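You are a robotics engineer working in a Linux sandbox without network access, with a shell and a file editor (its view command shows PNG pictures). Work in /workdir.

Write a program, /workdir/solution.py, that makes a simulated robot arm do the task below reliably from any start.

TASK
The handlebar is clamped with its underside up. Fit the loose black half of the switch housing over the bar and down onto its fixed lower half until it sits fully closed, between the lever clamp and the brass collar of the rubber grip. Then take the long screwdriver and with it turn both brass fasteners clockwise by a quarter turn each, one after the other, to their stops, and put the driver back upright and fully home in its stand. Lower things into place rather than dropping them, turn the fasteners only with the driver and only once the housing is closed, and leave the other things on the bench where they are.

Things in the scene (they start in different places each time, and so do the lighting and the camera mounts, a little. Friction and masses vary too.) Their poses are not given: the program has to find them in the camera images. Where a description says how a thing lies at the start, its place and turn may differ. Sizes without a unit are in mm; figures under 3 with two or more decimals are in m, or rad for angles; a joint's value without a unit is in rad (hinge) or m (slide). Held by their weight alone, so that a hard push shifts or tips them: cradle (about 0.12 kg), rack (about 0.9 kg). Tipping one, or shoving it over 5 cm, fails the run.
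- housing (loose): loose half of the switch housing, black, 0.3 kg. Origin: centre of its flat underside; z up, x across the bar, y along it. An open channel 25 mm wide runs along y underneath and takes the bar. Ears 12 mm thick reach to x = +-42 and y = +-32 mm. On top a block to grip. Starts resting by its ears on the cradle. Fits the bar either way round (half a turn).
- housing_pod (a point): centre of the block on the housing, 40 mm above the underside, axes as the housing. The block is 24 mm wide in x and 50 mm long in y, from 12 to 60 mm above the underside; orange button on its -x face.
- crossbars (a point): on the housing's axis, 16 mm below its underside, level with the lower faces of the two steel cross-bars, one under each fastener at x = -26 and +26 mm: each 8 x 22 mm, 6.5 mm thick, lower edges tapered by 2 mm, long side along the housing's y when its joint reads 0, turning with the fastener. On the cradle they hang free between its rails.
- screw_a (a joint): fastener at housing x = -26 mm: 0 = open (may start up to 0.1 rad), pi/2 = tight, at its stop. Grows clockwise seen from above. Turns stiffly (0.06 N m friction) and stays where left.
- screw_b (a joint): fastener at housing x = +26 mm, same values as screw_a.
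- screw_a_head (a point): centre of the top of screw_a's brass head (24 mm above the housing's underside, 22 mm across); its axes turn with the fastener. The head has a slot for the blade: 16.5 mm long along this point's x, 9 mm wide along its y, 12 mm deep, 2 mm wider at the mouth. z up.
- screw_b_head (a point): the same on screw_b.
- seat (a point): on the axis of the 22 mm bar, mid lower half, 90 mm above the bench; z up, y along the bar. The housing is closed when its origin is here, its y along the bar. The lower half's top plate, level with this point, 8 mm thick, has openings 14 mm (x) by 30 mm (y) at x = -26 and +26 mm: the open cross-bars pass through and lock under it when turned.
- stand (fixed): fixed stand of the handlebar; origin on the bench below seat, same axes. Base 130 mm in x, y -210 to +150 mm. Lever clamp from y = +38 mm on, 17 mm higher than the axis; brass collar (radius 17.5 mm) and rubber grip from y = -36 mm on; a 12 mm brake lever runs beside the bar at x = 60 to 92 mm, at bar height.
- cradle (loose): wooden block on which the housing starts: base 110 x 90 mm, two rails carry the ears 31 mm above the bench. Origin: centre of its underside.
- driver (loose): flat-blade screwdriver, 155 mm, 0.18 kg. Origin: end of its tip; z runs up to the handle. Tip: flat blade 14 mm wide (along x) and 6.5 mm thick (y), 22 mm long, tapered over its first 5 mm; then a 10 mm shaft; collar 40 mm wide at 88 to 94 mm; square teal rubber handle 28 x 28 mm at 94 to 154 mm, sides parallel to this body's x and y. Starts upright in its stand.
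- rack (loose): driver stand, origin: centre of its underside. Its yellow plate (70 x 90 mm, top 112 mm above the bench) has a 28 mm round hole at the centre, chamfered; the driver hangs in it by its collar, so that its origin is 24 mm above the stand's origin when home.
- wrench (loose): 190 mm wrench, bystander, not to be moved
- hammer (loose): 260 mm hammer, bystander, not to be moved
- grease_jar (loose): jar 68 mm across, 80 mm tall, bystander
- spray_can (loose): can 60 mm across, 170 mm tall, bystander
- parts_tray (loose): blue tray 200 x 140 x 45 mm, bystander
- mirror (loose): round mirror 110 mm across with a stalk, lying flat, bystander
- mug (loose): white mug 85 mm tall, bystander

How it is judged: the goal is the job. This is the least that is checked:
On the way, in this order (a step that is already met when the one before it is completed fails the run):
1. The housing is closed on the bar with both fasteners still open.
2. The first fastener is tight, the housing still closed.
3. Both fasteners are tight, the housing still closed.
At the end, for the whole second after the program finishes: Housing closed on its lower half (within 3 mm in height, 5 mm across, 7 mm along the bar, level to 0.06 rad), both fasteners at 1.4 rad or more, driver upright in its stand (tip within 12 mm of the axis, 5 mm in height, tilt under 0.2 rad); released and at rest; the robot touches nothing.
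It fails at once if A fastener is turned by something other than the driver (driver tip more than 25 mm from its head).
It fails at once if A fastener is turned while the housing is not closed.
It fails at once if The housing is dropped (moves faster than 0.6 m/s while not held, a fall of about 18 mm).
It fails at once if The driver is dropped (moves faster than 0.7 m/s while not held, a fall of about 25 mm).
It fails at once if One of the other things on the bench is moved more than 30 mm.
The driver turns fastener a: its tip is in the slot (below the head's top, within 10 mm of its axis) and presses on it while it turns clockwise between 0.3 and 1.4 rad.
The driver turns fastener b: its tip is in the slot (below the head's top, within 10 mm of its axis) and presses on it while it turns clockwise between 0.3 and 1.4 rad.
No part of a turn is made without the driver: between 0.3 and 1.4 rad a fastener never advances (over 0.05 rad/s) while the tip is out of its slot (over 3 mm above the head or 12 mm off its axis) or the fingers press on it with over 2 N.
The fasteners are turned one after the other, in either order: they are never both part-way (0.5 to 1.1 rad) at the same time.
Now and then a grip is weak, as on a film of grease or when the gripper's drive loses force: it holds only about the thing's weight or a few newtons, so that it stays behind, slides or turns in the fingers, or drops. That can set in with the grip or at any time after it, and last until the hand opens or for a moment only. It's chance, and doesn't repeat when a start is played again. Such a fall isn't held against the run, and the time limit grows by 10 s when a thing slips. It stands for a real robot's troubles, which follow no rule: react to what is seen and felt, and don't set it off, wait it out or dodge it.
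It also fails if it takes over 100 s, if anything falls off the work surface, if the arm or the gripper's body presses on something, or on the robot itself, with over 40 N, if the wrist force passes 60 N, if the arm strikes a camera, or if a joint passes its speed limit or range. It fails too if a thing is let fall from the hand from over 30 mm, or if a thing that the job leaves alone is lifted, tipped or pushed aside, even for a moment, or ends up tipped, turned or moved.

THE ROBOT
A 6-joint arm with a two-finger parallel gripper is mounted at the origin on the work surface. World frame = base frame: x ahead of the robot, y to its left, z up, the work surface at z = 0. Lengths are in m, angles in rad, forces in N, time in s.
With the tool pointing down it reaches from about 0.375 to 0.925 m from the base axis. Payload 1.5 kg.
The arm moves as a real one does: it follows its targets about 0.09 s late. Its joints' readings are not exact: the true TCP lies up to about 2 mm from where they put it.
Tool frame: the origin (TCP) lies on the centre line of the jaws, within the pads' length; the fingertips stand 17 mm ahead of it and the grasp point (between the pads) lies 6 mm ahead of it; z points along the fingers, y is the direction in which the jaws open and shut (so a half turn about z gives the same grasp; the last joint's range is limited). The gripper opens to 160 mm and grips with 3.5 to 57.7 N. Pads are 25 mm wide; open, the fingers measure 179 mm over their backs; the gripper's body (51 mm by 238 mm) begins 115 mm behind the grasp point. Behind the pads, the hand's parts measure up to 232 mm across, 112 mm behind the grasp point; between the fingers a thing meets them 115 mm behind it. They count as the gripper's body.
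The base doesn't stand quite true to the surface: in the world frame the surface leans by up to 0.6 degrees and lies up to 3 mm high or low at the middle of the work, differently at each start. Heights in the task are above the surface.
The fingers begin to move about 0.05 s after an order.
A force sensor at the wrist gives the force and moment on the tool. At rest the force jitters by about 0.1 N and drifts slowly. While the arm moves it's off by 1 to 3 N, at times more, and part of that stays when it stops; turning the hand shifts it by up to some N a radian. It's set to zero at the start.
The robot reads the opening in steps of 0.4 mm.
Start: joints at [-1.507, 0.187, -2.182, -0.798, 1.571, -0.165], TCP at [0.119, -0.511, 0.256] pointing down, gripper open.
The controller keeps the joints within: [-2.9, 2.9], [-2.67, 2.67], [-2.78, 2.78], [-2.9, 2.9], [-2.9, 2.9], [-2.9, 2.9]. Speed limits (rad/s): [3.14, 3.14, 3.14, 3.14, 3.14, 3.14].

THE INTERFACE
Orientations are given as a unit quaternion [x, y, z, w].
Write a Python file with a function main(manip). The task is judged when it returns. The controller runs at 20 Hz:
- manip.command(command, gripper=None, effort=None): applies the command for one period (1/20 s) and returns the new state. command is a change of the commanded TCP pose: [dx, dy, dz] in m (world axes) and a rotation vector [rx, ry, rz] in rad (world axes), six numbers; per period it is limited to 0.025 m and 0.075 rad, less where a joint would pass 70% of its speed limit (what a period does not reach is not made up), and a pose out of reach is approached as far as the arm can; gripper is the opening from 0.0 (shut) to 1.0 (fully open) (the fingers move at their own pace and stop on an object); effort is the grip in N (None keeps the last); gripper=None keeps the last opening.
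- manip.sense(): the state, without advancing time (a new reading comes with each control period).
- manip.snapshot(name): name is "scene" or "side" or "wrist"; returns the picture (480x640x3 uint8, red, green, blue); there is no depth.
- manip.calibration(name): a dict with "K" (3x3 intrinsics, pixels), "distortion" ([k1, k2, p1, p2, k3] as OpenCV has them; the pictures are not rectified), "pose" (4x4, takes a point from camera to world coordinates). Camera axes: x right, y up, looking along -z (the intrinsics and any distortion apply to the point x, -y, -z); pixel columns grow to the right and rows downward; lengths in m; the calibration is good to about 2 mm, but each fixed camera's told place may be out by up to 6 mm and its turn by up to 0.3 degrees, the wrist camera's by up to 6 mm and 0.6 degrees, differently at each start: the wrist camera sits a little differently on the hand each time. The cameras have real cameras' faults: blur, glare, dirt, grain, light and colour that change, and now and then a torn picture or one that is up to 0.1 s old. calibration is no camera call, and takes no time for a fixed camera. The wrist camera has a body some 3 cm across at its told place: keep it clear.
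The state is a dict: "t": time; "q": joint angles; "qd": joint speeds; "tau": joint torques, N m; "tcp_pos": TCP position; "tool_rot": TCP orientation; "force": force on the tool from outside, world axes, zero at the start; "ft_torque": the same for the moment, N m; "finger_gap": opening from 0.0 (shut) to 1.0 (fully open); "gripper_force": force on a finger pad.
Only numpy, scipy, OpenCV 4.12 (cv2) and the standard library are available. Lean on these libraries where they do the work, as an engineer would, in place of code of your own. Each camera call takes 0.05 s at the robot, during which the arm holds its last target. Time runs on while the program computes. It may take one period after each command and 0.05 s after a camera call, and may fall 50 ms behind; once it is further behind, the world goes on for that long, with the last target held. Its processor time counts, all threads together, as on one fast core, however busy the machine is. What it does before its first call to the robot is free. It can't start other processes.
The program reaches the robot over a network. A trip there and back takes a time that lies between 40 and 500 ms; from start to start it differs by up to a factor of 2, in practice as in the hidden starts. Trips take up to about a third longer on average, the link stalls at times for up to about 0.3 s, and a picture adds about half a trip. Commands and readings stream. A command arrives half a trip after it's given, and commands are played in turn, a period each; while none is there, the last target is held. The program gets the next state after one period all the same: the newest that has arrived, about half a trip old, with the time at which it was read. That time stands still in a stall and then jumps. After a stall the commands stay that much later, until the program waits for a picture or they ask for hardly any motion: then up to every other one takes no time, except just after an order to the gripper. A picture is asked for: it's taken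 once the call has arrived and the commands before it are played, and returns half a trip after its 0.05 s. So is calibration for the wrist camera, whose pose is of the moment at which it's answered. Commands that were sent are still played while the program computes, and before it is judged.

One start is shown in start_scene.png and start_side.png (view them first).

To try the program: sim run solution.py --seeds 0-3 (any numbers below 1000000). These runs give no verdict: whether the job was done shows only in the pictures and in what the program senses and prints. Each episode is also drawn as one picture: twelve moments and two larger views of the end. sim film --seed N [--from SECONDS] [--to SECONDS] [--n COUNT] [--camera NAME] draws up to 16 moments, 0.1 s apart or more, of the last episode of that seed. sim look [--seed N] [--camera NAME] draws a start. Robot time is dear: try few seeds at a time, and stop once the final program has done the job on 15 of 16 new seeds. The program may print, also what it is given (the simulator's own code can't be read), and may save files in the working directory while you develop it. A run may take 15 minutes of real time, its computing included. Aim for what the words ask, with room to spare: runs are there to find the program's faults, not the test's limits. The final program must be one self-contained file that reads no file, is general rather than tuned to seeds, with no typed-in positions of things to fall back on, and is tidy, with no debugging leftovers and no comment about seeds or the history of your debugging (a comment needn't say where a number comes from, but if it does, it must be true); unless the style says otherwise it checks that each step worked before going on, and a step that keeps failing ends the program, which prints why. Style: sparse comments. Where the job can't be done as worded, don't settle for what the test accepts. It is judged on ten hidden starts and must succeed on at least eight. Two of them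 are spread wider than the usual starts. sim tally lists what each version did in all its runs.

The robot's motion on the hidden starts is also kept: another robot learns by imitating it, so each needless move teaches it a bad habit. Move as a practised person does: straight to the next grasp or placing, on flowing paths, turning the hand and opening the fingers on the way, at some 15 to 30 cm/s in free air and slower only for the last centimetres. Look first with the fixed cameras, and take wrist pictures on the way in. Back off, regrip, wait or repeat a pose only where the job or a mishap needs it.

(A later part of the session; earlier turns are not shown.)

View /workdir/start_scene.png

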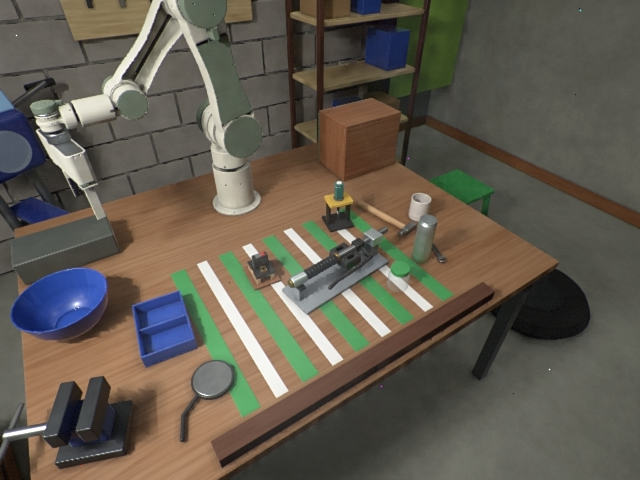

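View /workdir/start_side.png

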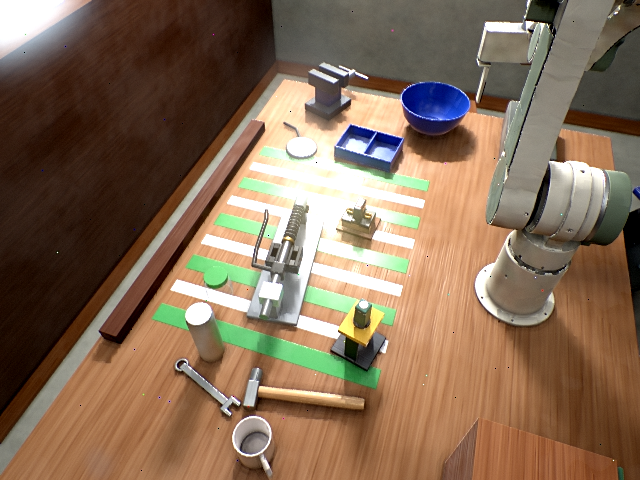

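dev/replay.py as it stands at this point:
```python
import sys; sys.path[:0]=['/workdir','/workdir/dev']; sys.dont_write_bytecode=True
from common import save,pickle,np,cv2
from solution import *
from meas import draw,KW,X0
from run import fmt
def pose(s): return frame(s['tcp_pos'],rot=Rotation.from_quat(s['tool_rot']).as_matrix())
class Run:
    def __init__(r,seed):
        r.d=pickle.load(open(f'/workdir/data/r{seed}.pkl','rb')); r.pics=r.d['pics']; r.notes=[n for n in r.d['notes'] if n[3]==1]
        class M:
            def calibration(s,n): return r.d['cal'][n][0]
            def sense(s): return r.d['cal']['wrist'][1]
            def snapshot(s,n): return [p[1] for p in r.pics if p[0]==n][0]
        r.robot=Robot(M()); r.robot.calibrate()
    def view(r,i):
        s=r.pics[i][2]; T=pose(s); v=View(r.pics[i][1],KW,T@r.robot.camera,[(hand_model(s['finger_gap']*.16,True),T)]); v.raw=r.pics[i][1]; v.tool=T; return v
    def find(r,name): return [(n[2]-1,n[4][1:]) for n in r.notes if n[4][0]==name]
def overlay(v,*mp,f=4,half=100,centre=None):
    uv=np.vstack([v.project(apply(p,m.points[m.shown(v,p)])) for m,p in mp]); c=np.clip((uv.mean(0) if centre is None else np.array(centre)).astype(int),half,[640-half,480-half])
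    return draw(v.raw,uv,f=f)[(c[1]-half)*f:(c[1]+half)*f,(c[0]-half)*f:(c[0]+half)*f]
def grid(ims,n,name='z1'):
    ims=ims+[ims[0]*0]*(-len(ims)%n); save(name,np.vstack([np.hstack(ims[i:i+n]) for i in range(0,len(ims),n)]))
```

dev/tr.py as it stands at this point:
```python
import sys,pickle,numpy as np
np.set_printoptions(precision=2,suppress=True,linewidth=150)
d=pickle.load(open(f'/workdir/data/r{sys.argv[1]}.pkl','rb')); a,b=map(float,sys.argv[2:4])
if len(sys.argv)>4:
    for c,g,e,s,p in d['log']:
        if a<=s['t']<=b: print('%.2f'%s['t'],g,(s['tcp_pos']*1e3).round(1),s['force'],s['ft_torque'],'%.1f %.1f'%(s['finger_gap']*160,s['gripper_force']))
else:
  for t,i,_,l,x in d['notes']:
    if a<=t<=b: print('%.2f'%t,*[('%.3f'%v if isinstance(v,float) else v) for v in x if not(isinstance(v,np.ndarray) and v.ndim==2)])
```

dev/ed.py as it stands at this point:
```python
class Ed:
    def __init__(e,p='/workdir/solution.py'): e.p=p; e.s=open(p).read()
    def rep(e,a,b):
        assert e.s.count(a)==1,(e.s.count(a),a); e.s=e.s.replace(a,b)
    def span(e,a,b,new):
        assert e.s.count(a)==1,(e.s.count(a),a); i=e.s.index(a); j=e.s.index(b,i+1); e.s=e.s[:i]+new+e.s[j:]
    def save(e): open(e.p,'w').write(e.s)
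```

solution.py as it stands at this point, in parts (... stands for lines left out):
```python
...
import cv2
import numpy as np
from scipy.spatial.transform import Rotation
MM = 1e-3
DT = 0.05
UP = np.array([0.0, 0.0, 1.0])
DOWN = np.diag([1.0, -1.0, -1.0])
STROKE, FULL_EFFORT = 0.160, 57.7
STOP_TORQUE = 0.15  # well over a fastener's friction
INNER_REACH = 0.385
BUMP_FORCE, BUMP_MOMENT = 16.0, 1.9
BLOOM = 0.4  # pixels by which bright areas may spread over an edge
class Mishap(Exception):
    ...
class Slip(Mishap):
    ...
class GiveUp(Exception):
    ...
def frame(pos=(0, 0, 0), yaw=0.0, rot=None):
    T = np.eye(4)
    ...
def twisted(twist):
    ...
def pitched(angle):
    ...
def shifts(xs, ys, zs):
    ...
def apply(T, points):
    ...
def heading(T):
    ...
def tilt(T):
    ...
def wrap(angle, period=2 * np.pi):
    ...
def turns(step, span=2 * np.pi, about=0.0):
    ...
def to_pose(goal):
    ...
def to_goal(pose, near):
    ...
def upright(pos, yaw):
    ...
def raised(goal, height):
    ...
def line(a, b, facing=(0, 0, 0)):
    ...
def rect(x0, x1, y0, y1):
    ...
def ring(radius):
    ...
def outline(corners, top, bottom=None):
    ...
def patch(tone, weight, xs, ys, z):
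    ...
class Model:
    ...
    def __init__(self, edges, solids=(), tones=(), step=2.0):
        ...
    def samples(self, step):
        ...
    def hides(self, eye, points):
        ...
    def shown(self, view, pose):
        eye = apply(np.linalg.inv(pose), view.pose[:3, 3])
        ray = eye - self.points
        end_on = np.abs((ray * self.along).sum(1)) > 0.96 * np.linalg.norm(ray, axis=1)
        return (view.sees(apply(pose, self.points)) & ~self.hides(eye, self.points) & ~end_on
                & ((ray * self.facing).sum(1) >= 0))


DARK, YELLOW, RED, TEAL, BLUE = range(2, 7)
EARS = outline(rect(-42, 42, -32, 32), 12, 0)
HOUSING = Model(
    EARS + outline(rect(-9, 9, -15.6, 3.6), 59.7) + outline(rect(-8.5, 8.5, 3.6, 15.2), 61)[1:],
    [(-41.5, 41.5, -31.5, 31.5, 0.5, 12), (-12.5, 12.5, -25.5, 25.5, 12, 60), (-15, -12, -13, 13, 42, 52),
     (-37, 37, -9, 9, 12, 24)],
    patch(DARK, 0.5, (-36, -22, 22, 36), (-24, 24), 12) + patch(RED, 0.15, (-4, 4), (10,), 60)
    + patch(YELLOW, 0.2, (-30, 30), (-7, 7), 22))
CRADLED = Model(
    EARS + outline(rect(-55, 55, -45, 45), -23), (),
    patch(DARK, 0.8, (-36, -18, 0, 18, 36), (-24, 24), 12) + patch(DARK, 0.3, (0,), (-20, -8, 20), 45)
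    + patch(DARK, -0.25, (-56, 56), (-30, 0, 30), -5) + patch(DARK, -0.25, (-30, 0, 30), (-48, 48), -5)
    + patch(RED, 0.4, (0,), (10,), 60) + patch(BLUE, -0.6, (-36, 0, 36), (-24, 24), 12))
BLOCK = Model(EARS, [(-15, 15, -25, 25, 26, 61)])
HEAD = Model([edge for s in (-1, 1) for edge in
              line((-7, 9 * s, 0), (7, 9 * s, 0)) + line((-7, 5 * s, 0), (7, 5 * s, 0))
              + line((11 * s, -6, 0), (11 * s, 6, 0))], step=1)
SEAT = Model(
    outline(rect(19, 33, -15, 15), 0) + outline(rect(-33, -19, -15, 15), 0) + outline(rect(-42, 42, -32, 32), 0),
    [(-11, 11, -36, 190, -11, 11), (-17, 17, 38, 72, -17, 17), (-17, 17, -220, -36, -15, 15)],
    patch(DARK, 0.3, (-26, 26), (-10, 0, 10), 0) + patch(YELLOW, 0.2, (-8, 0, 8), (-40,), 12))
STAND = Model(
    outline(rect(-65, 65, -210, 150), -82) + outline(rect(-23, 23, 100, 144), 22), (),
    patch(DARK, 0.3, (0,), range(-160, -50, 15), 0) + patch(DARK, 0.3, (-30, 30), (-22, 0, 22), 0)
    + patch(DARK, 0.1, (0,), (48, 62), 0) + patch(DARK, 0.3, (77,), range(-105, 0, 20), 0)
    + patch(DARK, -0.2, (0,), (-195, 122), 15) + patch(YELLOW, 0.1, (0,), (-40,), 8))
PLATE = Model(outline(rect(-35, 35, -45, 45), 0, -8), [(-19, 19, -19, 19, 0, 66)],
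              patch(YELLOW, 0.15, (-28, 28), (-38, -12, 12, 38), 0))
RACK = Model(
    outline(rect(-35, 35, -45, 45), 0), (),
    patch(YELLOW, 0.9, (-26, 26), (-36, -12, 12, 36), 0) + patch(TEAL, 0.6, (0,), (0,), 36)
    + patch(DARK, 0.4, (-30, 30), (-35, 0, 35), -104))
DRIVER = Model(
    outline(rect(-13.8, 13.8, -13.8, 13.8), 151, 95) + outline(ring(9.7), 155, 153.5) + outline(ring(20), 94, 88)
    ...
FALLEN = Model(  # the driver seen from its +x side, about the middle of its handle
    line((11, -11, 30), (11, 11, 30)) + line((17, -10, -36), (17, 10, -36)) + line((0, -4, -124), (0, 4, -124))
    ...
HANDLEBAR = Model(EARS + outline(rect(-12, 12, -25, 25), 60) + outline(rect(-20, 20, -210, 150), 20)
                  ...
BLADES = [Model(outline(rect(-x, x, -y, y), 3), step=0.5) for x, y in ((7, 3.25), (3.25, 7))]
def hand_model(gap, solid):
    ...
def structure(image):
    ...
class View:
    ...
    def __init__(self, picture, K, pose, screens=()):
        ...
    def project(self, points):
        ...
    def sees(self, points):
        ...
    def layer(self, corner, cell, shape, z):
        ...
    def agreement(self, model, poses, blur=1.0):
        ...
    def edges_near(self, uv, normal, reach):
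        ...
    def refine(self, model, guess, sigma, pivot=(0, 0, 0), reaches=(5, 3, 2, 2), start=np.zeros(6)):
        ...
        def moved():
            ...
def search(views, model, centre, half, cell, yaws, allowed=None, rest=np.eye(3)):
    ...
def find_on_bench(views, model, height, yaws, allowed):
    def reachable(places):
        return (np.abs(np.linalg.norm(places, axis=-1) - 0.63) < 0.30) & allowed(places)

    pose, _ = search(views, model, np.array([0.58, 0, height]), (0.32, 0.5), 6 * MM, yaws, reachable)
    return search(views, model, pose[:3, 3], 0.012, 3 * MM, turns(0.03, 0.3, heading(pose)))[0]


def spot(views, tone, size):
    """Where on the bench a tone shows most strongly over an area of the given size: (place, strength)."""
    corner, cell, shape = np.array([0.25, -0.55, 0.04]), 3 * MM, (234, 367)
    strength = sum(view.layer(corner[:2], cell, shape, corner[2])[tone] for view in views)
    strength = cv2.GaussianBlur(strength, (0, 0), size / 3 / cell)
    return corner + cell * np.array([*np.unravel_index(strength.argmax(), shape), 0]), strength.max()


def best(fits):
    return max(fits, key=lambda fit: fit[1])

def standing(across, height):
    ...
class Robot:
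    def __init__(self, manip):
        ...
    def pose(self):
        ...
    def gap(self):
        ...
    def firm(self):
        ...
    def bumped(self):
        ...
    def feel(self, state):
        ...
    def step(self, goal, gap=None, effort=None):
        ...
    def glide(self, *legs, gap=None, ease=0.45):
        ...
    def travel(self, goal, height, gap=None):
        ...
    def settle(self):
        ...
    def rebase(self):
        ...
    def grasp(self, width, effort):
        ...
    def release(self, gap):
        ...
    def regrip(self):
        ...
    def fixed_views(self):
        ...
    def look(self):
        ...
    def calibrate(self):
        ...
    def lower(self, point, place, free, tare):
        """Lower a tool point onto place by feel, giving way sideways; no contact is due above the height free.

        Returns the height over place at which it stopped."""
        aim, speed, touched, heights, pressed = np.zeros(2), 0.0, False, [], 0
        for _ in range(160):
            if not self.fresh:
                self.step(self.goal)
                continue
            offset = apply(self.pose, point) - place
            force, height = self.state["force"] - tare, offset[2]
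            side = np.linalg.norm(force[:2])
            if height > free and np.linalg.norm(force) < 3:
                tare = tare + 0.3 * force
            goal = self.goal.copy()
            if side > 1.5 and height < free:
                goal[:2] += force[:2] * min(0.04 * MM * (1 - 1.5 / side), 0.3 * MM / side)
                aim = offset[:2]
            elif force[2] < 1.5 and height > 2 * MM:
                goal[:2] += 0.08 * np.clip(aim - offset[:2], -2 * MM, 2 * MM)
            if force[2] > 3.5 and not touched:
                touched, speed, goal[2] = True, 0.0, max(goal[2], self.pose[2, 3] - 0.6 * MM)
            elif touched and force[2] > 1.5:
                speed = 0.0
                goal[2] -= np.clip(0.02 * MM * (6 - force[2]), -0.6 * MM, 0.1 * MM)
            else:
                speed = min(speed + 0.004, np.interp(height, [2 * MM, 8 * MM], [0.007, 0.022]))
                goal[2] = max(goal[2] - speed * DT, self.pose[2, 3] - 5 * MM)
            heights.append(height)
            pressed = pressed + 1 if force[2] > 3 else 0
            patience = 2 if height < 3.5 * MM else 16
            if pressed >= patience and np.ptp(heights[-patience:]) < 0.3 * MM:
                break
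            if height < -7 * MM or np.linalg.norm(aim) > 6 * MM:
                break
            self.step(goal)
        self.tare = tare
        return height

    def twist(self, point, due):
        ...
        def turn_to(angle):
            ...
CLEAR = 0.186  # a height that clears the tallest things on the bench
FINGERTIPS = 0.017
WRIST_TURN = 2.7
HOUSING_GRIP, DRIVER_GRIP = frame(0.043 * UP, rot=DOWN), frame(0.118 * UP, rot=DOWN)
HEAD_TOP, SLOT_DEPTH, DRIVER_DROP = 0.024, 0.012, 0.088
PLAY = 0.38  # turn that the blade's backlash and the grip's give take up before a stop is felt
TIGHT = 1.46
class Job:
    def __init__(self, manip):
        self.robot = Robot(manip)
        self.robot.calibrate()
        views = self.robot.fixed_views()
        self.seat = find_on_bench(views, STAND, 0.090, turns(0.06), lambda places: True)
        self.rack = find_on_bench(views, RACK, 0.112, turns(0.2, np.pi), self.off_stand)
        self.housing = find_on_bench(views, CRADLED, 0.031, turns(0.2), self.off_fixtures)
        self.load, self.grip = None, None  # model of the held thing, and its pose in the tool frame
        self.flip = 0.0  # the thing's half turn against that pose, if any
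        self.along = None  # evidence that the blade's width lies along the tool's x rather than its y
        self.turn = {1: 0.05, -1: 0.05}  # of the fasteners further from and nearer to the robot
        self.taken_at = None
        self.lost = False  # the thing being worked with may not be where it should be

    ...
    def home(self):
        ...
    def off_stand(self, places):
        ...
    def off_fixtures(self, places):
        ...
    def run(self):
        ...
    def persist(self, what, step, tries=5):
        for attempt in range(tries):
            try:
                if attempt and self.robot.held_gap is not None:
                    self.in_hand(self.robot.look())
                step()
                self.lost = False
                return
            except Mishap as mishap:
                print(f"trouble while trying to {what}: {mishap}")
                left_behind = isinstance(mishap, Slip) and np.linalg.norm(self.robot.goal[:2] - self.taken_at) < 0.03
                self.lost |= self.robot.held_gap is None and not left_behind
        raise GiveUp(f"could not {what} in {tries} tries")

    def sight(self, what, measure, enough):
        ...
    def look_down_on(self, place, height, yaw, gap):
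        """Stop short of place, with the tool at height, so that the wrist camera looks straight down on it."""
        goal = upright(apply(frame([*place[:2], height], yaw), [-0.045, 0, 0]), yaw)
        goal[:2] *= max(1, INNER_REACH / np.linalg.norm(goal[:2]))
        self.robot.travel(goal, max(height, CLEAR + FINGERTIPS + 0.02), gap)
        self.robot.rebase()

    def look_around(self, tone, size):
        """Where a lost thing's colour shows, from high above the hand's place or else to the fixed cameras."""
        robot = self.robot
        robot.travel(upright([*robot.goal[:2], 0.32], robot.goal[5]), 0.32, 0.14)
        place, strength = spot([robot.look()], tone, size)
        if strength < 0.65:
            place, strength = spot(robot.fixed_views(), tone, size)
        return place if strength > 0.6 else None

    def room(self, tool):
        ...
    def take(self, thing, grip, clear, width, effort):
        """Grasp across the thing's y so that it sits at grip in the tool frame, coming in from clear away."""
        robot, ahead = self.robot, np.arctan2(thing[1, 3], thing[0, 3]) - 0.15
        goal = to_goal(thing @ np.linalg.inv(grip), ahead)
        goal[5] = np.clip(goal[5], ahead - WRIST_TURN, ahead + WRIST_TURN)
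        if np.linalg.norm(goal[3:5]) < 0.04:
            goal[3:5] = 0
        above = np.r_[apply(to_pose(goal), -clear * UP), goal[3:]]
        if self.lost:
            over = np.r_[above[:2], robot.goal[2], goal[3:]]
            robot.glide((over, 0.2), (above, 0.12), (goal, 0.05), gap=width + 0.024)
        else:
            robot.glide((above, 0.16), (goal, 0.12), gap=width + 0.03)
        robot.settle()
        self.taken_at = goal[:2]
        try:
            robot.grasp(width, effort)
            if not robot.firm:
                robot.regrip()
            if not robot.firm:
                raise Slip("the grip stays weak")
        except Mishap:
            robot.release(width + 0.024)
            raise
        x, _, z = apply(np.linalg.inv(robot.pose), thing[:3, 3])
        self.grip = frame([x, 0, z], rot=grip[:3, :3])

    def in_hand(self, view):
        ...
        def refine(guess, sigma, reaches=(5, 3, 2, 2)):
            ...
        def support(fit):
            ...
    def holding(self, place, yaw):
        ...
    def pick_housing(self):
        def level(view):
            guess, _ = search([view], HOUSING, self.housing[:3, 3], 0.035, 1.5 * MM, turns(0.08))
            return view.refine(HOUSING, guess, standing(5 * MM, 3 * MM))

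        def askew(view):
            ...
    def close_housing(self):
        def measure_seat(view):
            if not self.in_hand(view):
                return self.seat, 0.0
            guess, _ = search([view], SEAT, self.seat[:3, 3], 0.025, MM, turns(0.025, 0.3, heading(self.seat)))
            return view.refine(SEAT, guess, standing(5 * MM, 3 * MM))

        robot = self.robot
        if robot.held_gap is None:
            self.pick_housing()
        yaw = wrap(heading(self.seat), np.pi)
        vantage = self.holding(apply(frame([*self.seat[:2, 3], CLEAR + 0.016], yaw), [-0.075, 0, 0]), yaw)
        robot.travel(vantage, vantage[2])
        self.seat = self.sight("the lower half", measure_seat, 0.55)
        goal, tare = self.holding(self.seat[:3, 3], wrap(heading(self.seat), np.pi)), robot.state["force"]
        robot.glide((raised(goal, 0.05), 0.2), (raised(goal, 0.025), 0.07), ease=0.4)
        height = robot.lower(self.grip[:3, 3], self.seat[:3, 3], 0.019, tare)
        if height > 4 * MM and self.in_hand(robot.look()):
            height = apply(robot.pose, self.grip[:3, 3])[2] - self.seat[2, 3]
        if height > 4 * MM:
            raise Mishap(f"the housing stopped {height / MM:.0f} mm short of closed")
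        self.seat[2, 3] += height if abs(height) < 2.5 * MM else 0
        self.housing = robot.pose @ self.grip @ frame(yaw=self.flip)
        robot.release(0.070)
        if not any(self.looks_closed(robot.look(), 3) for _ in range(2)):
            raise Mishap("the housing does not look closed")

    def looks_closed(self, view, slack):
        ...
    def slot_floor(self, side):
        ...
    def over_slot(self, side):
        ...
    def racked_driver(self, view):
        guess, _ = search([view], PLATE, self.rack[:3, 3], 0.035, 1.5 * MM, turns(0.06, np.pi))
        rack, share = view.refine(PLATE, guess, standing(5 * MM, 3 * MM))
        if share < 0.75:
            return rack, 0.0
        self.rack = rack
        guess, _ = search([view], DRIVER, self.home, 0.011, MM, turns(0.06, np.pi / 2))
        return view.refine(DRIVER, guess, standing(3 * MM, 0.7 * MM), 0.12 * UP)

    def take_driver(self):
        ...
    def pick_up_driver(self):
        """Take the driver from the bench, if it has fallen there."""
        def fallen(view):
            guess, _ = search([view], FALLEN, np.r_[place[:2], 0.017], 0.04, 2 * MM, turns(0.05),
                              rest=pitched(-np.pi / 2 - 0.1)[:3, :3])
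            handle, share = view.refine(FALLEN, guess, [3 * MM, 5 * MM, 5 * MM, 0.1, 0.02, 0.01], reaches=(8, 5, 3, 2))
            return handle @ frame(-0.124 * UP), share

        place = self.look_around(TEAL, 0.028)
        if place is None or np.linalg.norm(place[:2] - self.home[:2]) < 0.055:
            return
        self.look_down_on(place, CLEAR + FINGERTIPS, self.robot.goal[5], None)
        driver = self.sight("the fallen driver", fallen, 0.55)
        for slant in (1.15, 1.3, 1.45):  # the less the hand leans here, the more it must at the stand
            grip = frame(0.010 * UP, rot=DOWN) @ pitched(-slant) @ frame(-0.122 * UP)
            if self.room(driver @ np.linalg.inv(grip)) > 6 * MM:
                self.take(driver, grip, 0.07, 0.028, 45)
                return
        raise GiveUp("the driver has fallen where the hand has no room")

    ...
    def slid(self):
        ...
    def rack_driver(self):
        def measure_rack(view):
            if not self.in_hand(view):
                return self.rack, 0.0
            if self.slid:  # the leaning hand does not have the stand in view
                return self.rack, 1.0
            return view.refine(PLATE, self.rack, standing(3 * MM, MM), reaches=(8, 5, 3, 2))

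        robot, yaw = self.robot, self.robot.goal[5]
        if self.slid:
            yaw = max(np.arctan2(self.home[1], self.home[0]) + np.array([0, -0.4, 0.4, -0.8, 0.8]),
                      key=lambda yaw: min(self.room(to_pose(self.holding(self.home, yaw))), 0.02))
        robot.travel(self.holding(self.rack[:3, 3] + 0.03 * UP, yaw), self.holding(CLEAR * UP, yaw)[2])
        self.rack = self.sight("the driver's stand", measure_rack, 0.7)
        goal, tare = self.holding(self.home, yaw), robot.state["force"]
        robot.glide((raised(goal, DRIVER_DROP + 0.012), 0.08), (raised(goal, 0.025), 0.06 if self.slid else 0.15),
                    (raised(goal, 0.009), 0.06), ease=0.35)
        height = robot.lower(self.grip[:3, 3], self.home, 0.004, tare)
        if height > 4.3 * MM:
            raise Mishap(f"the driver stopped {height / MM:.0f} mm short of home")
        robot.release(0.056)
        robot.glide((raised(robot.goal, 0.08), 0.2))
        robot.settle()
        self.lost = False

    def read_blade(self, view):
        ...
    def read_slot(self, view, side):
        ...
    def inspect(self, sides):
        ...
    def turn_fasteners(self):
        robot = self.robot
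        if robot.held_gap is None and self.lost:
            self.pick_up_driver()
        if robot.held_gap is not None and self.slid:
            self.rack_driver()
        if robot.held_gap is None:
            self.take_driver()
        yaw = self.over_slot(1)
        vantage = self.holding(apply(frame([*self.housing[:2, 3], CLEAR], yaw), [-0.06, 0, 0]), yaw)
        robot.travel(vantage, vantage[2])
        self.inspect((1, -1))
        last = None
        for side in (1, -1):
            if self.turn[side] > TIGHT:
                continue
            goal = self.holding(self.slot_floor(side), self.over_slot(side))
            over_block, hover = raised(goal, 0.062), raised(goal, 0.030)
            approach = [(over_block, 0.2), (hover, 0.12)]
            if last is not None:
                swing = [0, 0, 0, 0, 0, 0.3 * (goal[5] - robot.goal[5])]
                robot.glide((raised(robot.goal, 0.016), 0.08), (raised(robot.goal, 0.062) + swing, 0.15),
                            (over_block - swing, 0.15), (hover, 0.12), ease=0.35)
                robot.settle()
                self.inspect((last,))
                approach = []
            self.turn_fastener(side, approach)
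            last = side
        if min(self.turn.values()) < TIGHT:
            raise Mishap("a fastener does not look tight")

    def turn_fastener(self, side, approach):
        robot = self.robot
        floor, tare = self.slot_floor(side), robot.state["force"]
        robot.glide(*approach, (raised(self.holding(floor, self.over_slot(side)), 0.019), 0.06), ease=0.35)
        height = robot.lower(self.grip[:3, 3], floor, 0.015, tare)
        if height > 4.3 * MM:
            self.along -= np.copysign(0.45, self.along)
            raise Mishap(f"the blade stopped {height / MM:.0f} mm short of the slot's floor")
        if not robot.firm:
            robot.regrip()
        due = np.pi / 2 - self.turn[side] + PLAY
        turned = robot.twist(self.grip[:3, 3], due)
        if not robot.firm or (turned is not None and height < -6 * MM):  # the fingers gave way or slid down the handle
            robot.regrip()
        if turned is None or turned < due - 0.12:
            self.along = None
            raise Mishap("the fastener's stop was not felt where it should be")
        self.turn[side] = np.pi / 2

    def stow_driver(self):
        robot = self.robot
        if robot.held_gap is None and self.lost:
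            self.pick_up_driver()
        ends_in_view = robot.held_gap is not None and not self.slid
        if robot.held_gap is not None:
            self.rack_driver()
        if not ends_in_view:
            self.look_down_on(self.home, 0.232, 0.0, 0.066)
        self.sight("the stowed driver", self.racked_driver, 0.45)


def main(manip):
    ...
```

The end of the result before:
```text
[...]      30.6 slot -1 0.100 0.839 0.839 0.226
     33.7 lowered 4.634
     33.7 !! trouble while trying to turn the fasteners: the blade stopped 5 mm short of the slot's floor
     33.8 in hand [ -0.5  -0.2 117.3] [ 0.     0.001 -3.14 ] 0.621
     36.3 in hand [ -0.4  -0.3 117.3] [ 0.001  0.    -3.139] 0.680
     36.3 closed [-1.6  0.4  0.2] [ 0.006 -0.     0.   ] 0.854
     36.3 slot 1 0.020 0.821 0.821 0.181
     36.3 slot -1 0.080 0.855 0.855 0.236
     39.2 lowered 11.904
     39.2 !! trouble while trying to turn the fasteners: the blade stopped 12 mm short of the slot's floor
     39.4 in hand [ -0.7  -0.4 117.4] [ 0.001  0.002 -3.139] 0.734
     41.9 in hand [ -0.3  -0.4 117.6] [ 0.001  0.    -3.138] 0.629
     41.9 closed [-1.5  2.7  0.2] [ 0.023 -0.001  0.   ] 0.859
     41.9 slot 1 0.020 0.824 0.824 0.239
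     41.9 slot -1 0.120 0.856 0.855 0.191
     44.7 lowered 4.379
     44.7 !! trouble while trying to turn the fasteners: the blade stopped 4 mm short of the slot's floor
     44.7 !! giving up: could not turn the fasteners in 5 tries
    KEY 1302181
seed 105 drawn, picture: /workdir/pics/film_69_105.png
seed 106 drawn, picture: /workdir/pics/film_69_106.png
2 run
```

```bash
cd /workdir/dev; python3 - <<'E'
from replay import *
r=Run(105); ims=[]
i,a=r.find('rack')[0]; v=r.view(i); ims.append(overlay(v,(PLATE,a[0]),f=2,half=150))
i,a=r.find('the lower half')[0]; v=r.view(i); ims.append(overlay(v,(SEAT,a[0]),f=2,half=150))
r=Run(106)
i,a=r.find('the lower half')[0]; v=r.view(i); ims.append(overlay(v,(SEAT,a[0]),f=2,half=150))
i,a=r.find('closed')[1]; v=r.view(i); ims.append(overlay(v,(HOUSING,r.find('the lower half')[0][1][0]@a[0]),f=2,half=150))
grid(ims,2)
E
python3 tr.py 105 10.5 13.5 raw; python3 tr.py 106 10.5 13.1
```

View /workdir/pics/z1.png

```text
10.55 None [624.2  28.1 158.6] [-0.1  -0.05 -2.99] [ 0.03 -0.   -0.01] 49.9 35.0
10.61 None [623.9  28.1 157.5] [-0.55 -0.13 -3.47] [ 0.02  0.04 -0.01] 49.9 35.0
10.65 None [624.2  28.2 157.8] [-0.89 -0.55 -3.2 ] [ 0.02  0.06 -0.01] 49.9 35.0
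10.71 None [625.2  28.2 158.5] [ 0.02  0.08 -2.11] [ 0.04 -0.06 -0.01] 49.9 35.0
10.75 None [625.3  28.2 158.4] [-0.26 -0.31 -2.26] [ 0.01 -0.02 -0.01] 49.9 35.0
10.81 None [625.   28.3 157.8] [-0.41 -0.28 -2.77] [ 0.03  0.03 -0.01] 49.9 35.0
10.84 None [625.   28.4 157.4] [-0.33 -0.24 -2.79] [ 0.03  0.02 -0.01] 49.9 35.0
10.90 None [625.3  28.4 156.9] [-0.19 -0.22 -2.34] [ 0.02 -0.01 -0.01] 49.9 35.0
10.96 None [625.3  28.5 155.9] [-0.33 -0.1  -2.26] [ 0.02 -0.01 -0.01] 49.9 35.0
11.00 None [625.1  28.5 154.9] [-0.45 -0.01 -2.44] [ 0.02  0.   -0.01] 49.9 35.0
11.05 None [624.8  28.6 153.5] [-0.29  0.01 -2.79] [ 0.03  0.01 -0.01] 49.9 35.0
11.10 None [624.6  28.6 152.1] [-0.39  0.09 -2.73] [ 0.03  0.   -0.02] 49.9 35.0
11.12 None [624.5  28.6 151.5] [-0.4   0.11 -2.86] [ 0.02  0.   -0.02] 49.9 35.0
11.12 None [624.5  28.6 151.5] [-0.4   0.11 -2.86] [ 0.02  0.   -0.02] 49.9 35.0
11.12 None [624.5  28.6 151.5] [-0.4   0.11 -2.86] [ 0.02  0.   -0.02] 49.9 35.0
11.12 None [624.5  28.6 151.5] [-0.4   0.11 -2.86] [ 0.02  0.   -0.02] 49.9 35.0
11.12 None [624.5  28.6 151.5] [-0.4   0.11 -2.86] [ 0.02  0.   -0.02] 49.9 35.0
11.40 None [624.2  28.7 147.4] [-0.43 -0.23 -2.78] [ 0.03  0.02 -0.01] 49.9 35.0
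11.46 None [624.6  28.8 147.8] [-0.01 -0.08 -2.19] [ 0.03 -0.04 -0.02] 49.9 35.0
11.50 None [624.7  28.7 147.8] [-0.31 -0.22 -2.46] [ 0.01  0.01 -0.  ] 49.9 35.0
11.55 None [624.9  28.7 147.6] [-0.31 -0.19 -2.05] [ 0.02  0.02 -0.01] 49.9 35.0
11.59 None [625.2  28.7 147.1] [ 0.46  0.09 -1.82] [ 0.04 -0.07 -0.01] 49.9 35.0
11.65 None [624.6  28.6 145.8] [-0.33 -0.32 -2.95] [-0.    0.02 -0.01] 49.9 35.0
11.70 None [624.3  28.7 145.3] [-0.7  -0.18 -2.92] [ 0.03  0.06 -0.01] 49.9 35.0
11.76 None [625.   28.8 145.1] [ 0.14  0.04 -1.97] [ 0.04 -0.02 -0.01] 49.9 35.0
11.80 None [625.3  28.7 144.5] [ 0.1   0.1  -2.03] [ 0.02 -0.04 -0.02] 49.9 35.0
11.86 None [625.   28.7 142.9] [ 0.08 -0.15 -2.81] [ 0.02 -0.01 -0.01] 49.9 35.0
11.90 None [624.5  28.8 141.7] [-0.45 -0.21 -2.96] [ 0.03  0.02 -0.02] 49.9 35.0
11.94 None [624.3  28.8 140.9] [-0.35  0.03 -3.04] [ 0.03  0.05 -0.01] 49.9 35.0
12.00 None [624.6  28.8 140.3] [-0.02  0.24 -2.68] [ 0.02 -0.01 -0.  ] 49.9 35.0
12.05 None [624.8  28.8 139.6] [ 0.2   0.09 -2.74] [ 0.02 -0.02 -0.01] 49.9 35.0
12.10 None [624.6  28.8 139. ] [-0.21  0.06 -2.94] [ 0.01  0.02 -0.01] 49.9 35.0
12.15 None [624.7  28.9 138.7] [-0.32  0.   -2.62] [ 0.03  0.02 -0.01] 49.9 35.0
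12.21 None [625.1  28.8 138.1] [-0.19  0.03 -2.06] [ 0.03 -0.02 -0.01] 49.9 35.0
12.25 None [625.1  28.8 137.2] [-0.36 -0.07 -2.42] [ 0.01 -0.01 -0.01] 49.9 35.0
12.30 None [624.9  28.8 135.7] [-0.36 -0.04 -2.77] [ 0.01 -0.01 -0.01] 49.9 35.0
12.35 None [624.6  28.9 134.4] [-0.19 -0.19 -3.01] [ 0.03  0.01 -0.01] 49.9 35.0
12.41 None [624.5  28.8 133.4] [-0.2  -0.09 -3.02] [ 0.02  0.02 -0.01] 49.9 35.0
12.44 None [624.6  28.8 133.1] [-1.1  -0.32 -1.71] [ 0.03  0.11 -0.01] 49.9 35.0
12.47 None [624.9  28.8 133.1] [-0.26  0.04 -2.16] [ 0.07  0.01 -0.01] 49.9 35.0
12.47 None [624.9  28.8 133.1] [-0.26  0.04 -2.16] [ 0.07  0.01 -0.01] 49.9 35.0
12.47 None [624.9  28.8 133.1] [-0.26  0.04 -2.16] [ 0.07  0.01 -0.01] 49.9 35.0
12.64 None [626.   28.8 132.9] [-5.35 -0.35  8.08] [0.27 1.31 0.04] 49.9 35.0
12.71 None [626.1  28.8 132.9] [-9.25 -0.6  13.47] [0.33 2.28 0.05] 49.9 35.0
12.76 0.43750000000000006 [626.1  28.8 132.9] [-11.14  -0.66  15.87] [0.36 2.73 0.04] 49.9 35.0
12.80 None [626.1  28.8 132.9] [-12.44  -0.72  17.74] [0.38 3.13 0.03] 49.9 35.0
12.85 None [626.1  28.8 132.9] [-15.19  -0.91  21.44] [0.45 3.83 0.04] 49.9 35.0
12.89 None [626.1  28.8 132.9] [-16.08  -0.82  22.6 ] [0.45 4.02 0.04] 49.9 35.0
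12.95 None [626.1  28.8 132.9] [-10.53  -0.82  15.32] [0.33 2.67 0.04] 49.9 35.0
13.00 None [626.   28.9 132.3] [ 0.89  0.36 -0.17] [ 0.08 -0.09 -0.  ] 54.1 0.0
13.05 None [624.9  28.8 131.7] [-1.34 -0.38 -0.77] [-0.    0.11 -0.01] 62.5 0.0
13.11 None [625.4  29.  132. ] [0.43 0.02 0.48] [ 0.05 -0.05 -0.  ] 67.8 0.0
13.15 None [625.3  28.8 132. ] [-0.45 -0.27  0.18] [-0.    0.02 -0.01] 69.0 0.0
13.48 0.41250000000000003 [624.8  28.9 131.6] [-0.38 -0.12  0.08] [ 0.02 -0.   -0.01] 70.1 0.0
10.50   lower [ 0.39  0.39 25.22] [ 0.19 -0.03  0.62] -3.217
10.54   lower [ 0.41  0.35 25.1 ] [-0.12 -0.    0.12] -4.201
10.61   lower [ 0.52  0.27 24.52] [ 0.06  0.11 -0.02] -4.719
10.66   lower [ 0.69  0.18 23.84] [ 0.16 -0.03  0.15] -5.000
10.71   lower [ 0.7   0.14 22.85] [ 0.36 -0.18  0.14] -5.000
10.75   lower [ 0.49  0.11 21.71] [ 0.18 -0.15 -0.18] -4.962
10.81   lower [ 0.05  0.11 19.96] [-0.05  0.   -0.38] -4.314
10.86   lower [-0.27  0.1  18.58] [-0.17 -0.13 -0.16] -4.031
10.91   lower [-0.38  0.08 17.48] [-0.38 -0.02 -0.2 ] -4.034
10.95   lower [-0.29  0.09 16.73] [-0.24 -0.2  -0.13] -4.378
11.01   lower [-0.15  0.07 15.63] [-0.28  0.09 -0.02] -4.382
11.06   lower [-0.12  0.07 14.55] [-0.27 -0.19  0.06] -4.401
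11.10   lower [-0.13  0.06 13.61] [-0.48 -0.07  0.08] -4.561
11.16   lower [-0.17  0.03 12.25] [-0.26  0.4   0.08] -4.300
11.20   lower [-0.15  0.05 11.34] [-0.11  0.08  0.02] -4.486
11.26   lower [-0.14  0.04 10.05] [ 0.03  0.29 -0.02] -4.295
11.30   lower [-0.12  0.03  9.14] [0.15 0.18 0.06] -4.485
11.36   lower [-0.1   0.03  7.87] [-0.3   0.02  0.02] -4.308
11.41   lower [-0.09  0.02  6.77] [-0.2   0.26 -0.11] -4.156
11.46   lower [-0.06  0.03  5.69] [-0.18  0.37 -0.13] -3.878
11.51   lower [-0.07  0.04  4.57] [-0.06 -0.04  0.04] -3.430
11.56   lower [ 0.27 -0.08  3.82] [-0.38  0.1   3.33] -3.260
11.61   lower [ 1.23 -0.16  3.79] [-2.02  0.88  7.6 ] -0.600
11.65   lower [ 1.44 -0.2   3.75] [-7.24  1.02 12.37] -0.434
11.71   lower [ 1.53 -0.21  3.7 ] [-16.03   0.87  23.84] -0.032
11.76   lower [ 1.56 -0.22  3.72] [-16.28   1.32  24.17] 0.319
11.81   lower [ 1.5  -0.2   3.76] [-4.99  0.65 10.71] 0.369
11.86   lower [ 1.33 -0.24  3.81] [0.27 0.3  3.09] 0.259
11.91   lower [ 0.92 -0.29  3.78] [0.67 0.11 2.66] 0.223
11.96   lower [ 0.31 -0.19  3.78] [0.35 0.15 2.71] 0.159
12.01   lower [-0.18 -0.15  3.8 ] [0.23 0.27 2.75] 0.075
12.06   lower [-0.4  -0.16  3.79] [0.29 0.08 2.81] 0.021
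12.10   lower [-0.44 -0.14  3.79] [0.53 0.04 2.96] -0.038
12.15   lower [-0.44 -0.14  3.78] [0.59 0.07 3.12] -0.089
12.16   lower [-0.44 -0.14  3.79] [ 0.64 -0.    3.18] -0.157
12.31   lower [-0.48 -0.12  3.79] [ 0.65 -0.05  3.61] -0.197
12.36   lower [-0.5  -0.13  3.78] [ 0.82 -0.14  3.76] -0.232
12.39   lower [-0.5  -0.12  3.78] [ 0.66 -0.14  4.  ] -0.281
12.46   lower [-0.52 -0.12  3.79] [ 0.8  -0.14  3.97] -0.323
12.50   lower [-0.52 -0.11  3.79] [ 0.75 -0.08  4.12] -0.365
12.56   lower [-0.55 -0.11  3.78] [ 0.82 -0.13  4.34] -0.388
12.61   lower [-0.56 -0.1   3.77] [ 0.83 -0.22  4.45] -0.407
12.66   lower [-0.56 -0.1   3.78] [ 0.74 -0.18  4.55] -0.450
12.70   lower [-0.57 -0.1   3.78] [ 0.84 -0.28  4.62] -0.473
12.74   lower [-0.56 -0.11  3.79] [ 0.91 -0.32  4.72] -0.513
12.81   lower [-0.58 -0.11  3.78] [ 0.81 -0.18  4.78] -0.528
12.86   lower [-0.58 -0.1   3.77] [ 0.58 -0.18  5.58] -0.525
12.91   lower [-0.57 -0.09  3.78] [-0.31 -0.04  6.61] -0.517
12.96   lower [-0.58 -0.09  3.75] [-1.02  0.03  7.84] -0.458
12.96 lowered 3.753
```

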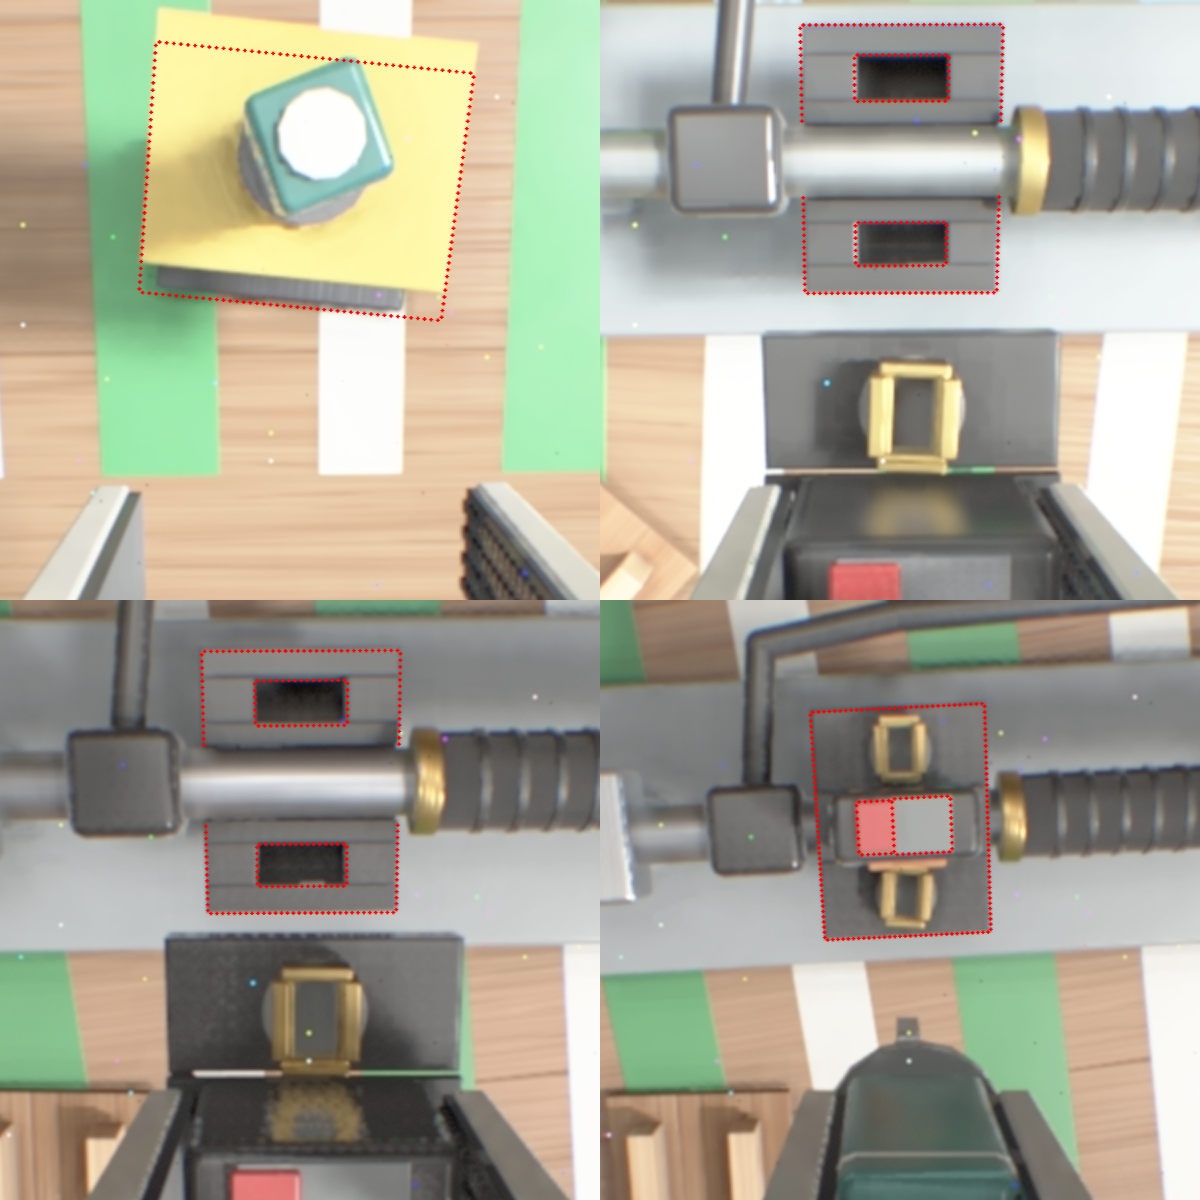

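```bash
cd /workdir/dev && cp sol_notes.py sol_v67.py && cat > e8.py <<'E'
from ed import Ed
e=Ed('/workdir/dev/sol_notes.py')
e.rep("""              patch(YELLOW, 0.15, (-28, 28), (-38, -12, 12, 38), 0))""","""              patch(YELLOW, 0.4, (-31, 31), (-41, -20, 0, 20, 41), 0) + patch(YELLOW, -0.2, (-39, 39), (-30, 0, 30), 0)
              + patch(YELLOW, -0.2, (-20, 0, 20), (-49, 49), 0))""")
e.rep('''def spot(views, tone, size):
    """Where on the bench a tone shows most strongly over an area of the given size: (place, strength)."""
    corner, cell, shape = np.array([0.25, -0.55, 0.04]), 3 * MM, (234, 367)
    strength = sum(view.layer(corner[:2], cell, shape, corner[2])[tone] for view in views)
    strength = cv2.GaussianBlur(strength, (0, 0), size / 3 / cell)
''','''def locate(view, model, centre, half, cell, yaws):
    """Find a level thing near centre; a poor fit may be caught on a stray edge, so places beside it are tried too."""
    guess, _ = search([view], model, centre, half, cell, yaws)
    fits = [view.refine(model, guess, standing(5 * MM, 3 * MM))]
    if fits[0][1] < 0.78:
        fits += [view.refine(model, guess @ shift, standing(5 * MM, 3 * MM))
                 for shift in shifts(range(-8, 9, 4), range(-8, 9, 4), [0])]
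    return best(fits)


def spot(views, tone, size, before=()):
    """Where on the bench a tone shows most, and more than before, over an area of this size: (place, strength)."""
    corner, cell, shape = np.array([0.25, -0.55, 0.04]), 3 * MM, (234, 367)
    now, then = (sum(view.layer(corner[:2], cell, shape, corner[2])[tone] for view in some) for some in (views, before))
    strength = cv2.GaussianBlur(now - then, (0, 0), size / 3 / cell)
''')
e.rep("""            guess, _ = search([view], HOUSING, self.housing[:3, 3], 0.035, 1.5 * MM, turns(0.08))
            return view.refine(HOUSING, guess, standing(5 * MM, 3 * MM))
""","""            return locate(view, HOUSING, self.housing[:3, 3], 0.035, 1.5 * MM, turns(0.08))
""")
e.rep("""            guess, _ = search([view], SEAT, self.seat[:3, 3], 0.025, MM, turns(0.025, 0.3, heading(self.seat)))
            return view.refine(SEAT, guess, standing(5 * MM, 3 * MM))
""","""            return locate(view, SEAT, self.seat[:3, 3], 0.025, MM, turns(0.025, 0.3, heading(self.seat)))
""")
e.rep("""        guess, _ = search([view], PLATE, self.rack[:3, 3], 0.035, 1.5 * MM, turns(0.06, np.pi))
        rack, share = view.refine(PLATE, guess, standing(5 * MM, 3 * MM))
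""","""        rack, share = locate(view, PLATE, self.rack[:3, 3], 0.035, 1.5 * MM, turns(0.06, np.pi))
""")
e.rep("        views = self.robot.fixed_views()\n","        self.first_views = views = self.robot.fixed_views()\n")
e.rep("def look_around(self, tone, size):","def look_around(self, tone, size, before=()):")
e.rep("spot(robot.fixed_views(), tone, size)","spot(robot.fixed_views(), tone, size, before)")
e.rep("self.look_around(TEAL, 0.028)","self.look_around(TEAL, 0.028, self.first_views)")
e.rep("""                speed = min(speed + 0.004, np.interp(height, [2 * MM, 8 * MM], [0.007, 0.022]))
""","""                to_go = height + goal[2] - self.pose[2, 3]
                speed = min(speed + 0.005, np.interp(to_go, [3 * MM, 8 * MM], [0.008, 0.025]))
""")
e.rep("patience = 2 if height < 3.5 * MM else 16","patience = 2 if height < 3.5 * MM else 12")
e.rep("if height > 4 * MM and self.in_hand","if height > 6.5 * MM and self.in_hand")
e.rep("        if height > 4 * MM:\n","        if height > 6.5 * MM:\n")
e.rep("        self.seat[2, 3] += height if abs(height) < 2.5 * MM else 0\n","        self.seat[2, 3] += max(height, -2 * MM)  # touch tells height better than a picture, unless the fingers slid\n")
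e.rep("""        if height > 4.3 * MM:
            raise Mishap(f"the driver stopped""","""        if height > 6.5 * MM:
            raise Mishap(f"the driver stopped""")
e.rep("        if height > 4.3 * MM:\n","        if height > 5.2 * MM:  # a blade that lies across the slot wedges in its mouth\n")
e.rep("        robot.settle()\n        self.lost = False\n","        robot.settle()\n        self.load, self.lost = None, False\n")
e.s=e.s.replace("        if robot.held_gap is None and self.lost:\n            self.pick_up_driver()\n","        self.pick_up_driver()\n")
e.rep("        place = self.look_around(TEAL","""        if not (self.lost and self.load is DRIVER and self.robot.held_gap is None):
            return
        place = self.look_around(TEAL""")
e.rep("""        for attempt in range(tries):
            try:
                if attempt and""","""        for self.attempt in range(tries):
            try:
                if self.attempt and""")
e.rep("        self.taken_at = None\n","        self.taken_at, self.attempt = None, 0\n")
e.rep("""        goal = upright(apply(frame([*place[:2], height], yaw)""","""        height += 0.012 * self.attempt  # each try gets a view of its own
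        goal = upright(apply(frame([*place[:2], height], yaw)""")
e.save()
E
python3 e8.py; cat > strip.py <<'E'
import re
s=open('/workdir/dev/sol_notes.py').read()
s=s.replace("def note(*args, level=1):\n    pass\n\n\n","")
s=re.sub(r'(?m)^\s*note\(.*\)\n','',s)
open('/workdir/solution.py','w').write(s)
print([l for l in s.split('\n') if len(l)>120 or 'note' in l])
E
python3 strip.py; cat > t18.py <<'E'
from replay import *
import solution as S,time
rng=np.random.default_rng(0)
for seed in [105,106,0,1,3,4,5,6,7,8,10,11,12,13,14,15,16,17,18,19,20,21,22,23]:
    r=Run(seed); row=[]
    for nm,M,z,args in (('rack',PLATE,0.112,(0.035,1.5*MM,turns(0.06,np.pi))),('the housing',HOUSING,0.031,(0.035,1.5*MM,turns(0.08))),('the lower half',SEAT,0.09,None)):
        f=r.find(nm)
        for i,a in (f[:1]+f[-1:] if nm=='rack' else f[:1]):
            v=r.view(i); c=np.r_[a[0][:2,3]+rng.uniform(-.01,.01,2),z]
            if nm=='the lower half':
                h=r.find('in hand')[0][1][0]; v.screens.append((HOUSING,v.tool@h)); args=(0.025,MM,turns(0.025,0.3,heading(a[0])))
            g,_=search([v],M,c,*args); s0=v.refine(M,g,standing(5*MM,3*MM))[1]
            t=time.process_time(); p,s=locate(v,M,c,*args); t=time.process_time()-t
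            row.append('%s d%.1f %.2f/%.2f was %.2f %.2fs'%(nm[-4:],np.linalg.norm(p[:2,3]-a[0][:2,3])*1e3,s0,s,a[1],t))
    print(seed,' | '.join(row))
E
python3 t18.py
```

```text
[]
105 rack d8.5 0.92/0.92 was 0.57 0.05s | rack d8.7 0.92/0.92 was 0.54 0.05s | sing d0.1 0.93/0.93 was 0.93 0.09s | half d0.3 0.95/0.95 was 0.95 0.04s
106 rack d0.3 1.00/1.00 was 1.00 0.05s | rack d0.3 1.00/1.00 was 1.00 0.05s | sing d0.1 0.97/0.97 was 0.97 0.08s | half d0.4 0.86/0.86 was 0.86 0.04s
0 rack d0.0 0.96/0.96 was 0.96 0.05s | rack d0.0 0.96/0.96 was 0.96 0.05s | sing d0.1 0.95/0.95 was 0.85 0.08s | half d0.1 0.78/0.80 was 0.78 0.28s
1 rack d0.0 1.00/1.00 was 1.00 0.05s | rack d0.0 1.00/1.00 was 1.00 0.05s | sing d0.1 0.96/0.96 was 0.93 0.09s | half d0.0 0.80/0.80 was 0.80 0.04s
3 rack d0.0 1.00/1.00 was 1.00 0.05s | rack d0.0 1.00/1.00 was 1.00 0.05s | sing d0.1 0.96/0.96 was 0.89 0.08s | half d0.1 0.83/0.83 was 0.84 0.04s
4 rack d0.0 0.99/0.99 was 0.99 0.05s | rack d0.0 0.99/0.99 was 0.99 0.12s | sing d0.1 0.94/0.94 was 0.91 0.16s | half d0.0 0.85/0.85 was 0.83 0.07s
5 rack d0.0 0.98/0.98 was 0.98 0.05s | rack d0.0 0.98/0.98 was 0.98 0.05s | sing d0.2 0.95/0.95 was 0.85 0.09s | half d0.0 0.84/0.84 was 0.84 0.04s
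6 rack d0.0 1.00/1.00 was 1.00 0.06s | rack d0.0 1.00/1.00 was 1.00 0.05s | sing d0.1 0.82/0.82 was 0.86 0.09s | half d0.0 0.76/0.76 was 0.76 0.28s
7 rack d0.0 1.00/1.00 was 1.00 0.05s | rack d0.0 1.00/1.00 was 1.00 0.05s | sing d0.0 0.88/0.88 was 0.88 0.08s | half d0.1 0.82/0.82 was 0.82 0.03s
8 rack d8.7 1.00/1.00 was 0.66 0.05s | rack d8.7 1.00/1.00 was 0.66 0.04s | sing d0.2 0.93/0.93 was 0.92 0.09s | half d0.5 0.98/0.98 was 0.98 0.04s
10 rack d0.1 1.00/1.00 was 1.00 0.05s | rack d0.1 1.00/1.00 was 1.00 0.05s | sing d0.2 0.94/0.94 was 0.95 0.08s | half d0.6 0.86/0.86 was 0.86 0.04s
11 rack d0.1 1.00/1.00 was 1.00 0.05s | rack d0.1 0.91/0.91 was 0.91 0.05s | sing d0.1 0.97/0.97 was 0.98 0.09s | half d0.2 0.96/0.96 was 0.97 0.04s
12 rack d0.1 1.00/1.00 was 1.00 0.05s | rack d0.1 1.00/1.00 was 1.00 0.05s | sing d0.1 0.89/0.89 was 0.89 0.09s | half d0.5 0.74/0.76 was 0.74 0.27s
13 rack d0.1 0.99/0.99 was 0.99 0.05s | rack d0.1 0.99/0.99 was 0.99 0.05s | sing d0.1 0.99/0.99 was 0.99 0.08s | half d0.6 0.81/0.81 was 0.82 0.04s
14 rack d0.1 0.97/0.97 was 0.97 0.05s | rack d0.1 0.97/0.97 was 0.97 0.05s | sing d0.1 0.93/0.93 was 0.93 0.08s | half d0.5 0.88/0.88 was 0.88 0.04s
15 rack d0.2 1.00/1.00 was 1.00 0.05s | rack d0.2 1.00/1.00 was 1.00 0.05s | sing d0.1 0.94/0.94 was 0.94 0.08s | half d0.1 0.78/0.84 was 0.78 0.31s
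16 rack d0.1 0.99/0.99 was 0.99 0.05s | rack d0.1 0.99/0.99 was 0.99 0.05s | sing d0.2 0.93/0.93 was 0.93 0.09s | half d0.4 0.87/0.87 was 0.87 0.04s
17 rack d0.5 0.99/0.99 was 0.99 0.05s | rack d0.5 0.99/0.99 was 0.99 0.04s | sing d0.1 0.90/0.90 was 0.91 0.07s | half d0.3 0.77/0.80 was 0.77 0.29s
18 rack d0.3 1.00/1.00 was 1.00 0.05s | rack d0.3 0.99/0.99 was 0.98 0.05s | sing d0.2 0.87/0.87 was 0.87 0.08s | half d0.4 0.95/0.95 was 0.95 0.04s
19 rack d0.5 0.99/0.99 was 0.99 0.05s | rack d0.3 1.00/1.00 was 1.00 0.06s | sing d0.2 0.88/0.88 was 0.89 0.09s | half d0.2 0.87/0.87 was 0.87 0.04s
20 rack d0.4 0.97/0.97 was 0.97 0.06s | rack d0.4 0.97/0.97 was 0.97 0.06s | sing d0.2 0.82/0.82 was 0.82 0.09s | half d0.3 0.97/0.97 was 0.97 0.05s
21 rack d0.1 1.00/1.00 was 1.00 0.05s | rack d0.1 0.90/0.90 was 0.90 0.06s | sing d0.1 0.92/0.92 was 0.92 0.08s | half d0.2 0.91/0.91 was 0.91 0.04s
22 rack d0.3 0.98/0.98 was 0.98 0.05s | rack d0.3 0.99/0.99 was 0.99 0.05s | sing d0.0 0.97/0.97 was 0.97 0.09s | half d0.4 0.92/0.92 was 0.92 0.03s
23 rack d0.1 1.00/1.00 was 1.00 0.06s | rack d0.4 0.97/0.97 was 0.98 0.06s | sing d0.1 0.95/0.95 was 0.95 0.08s | half d0.2 0.82/0.82 was 0.83 0.04s
```

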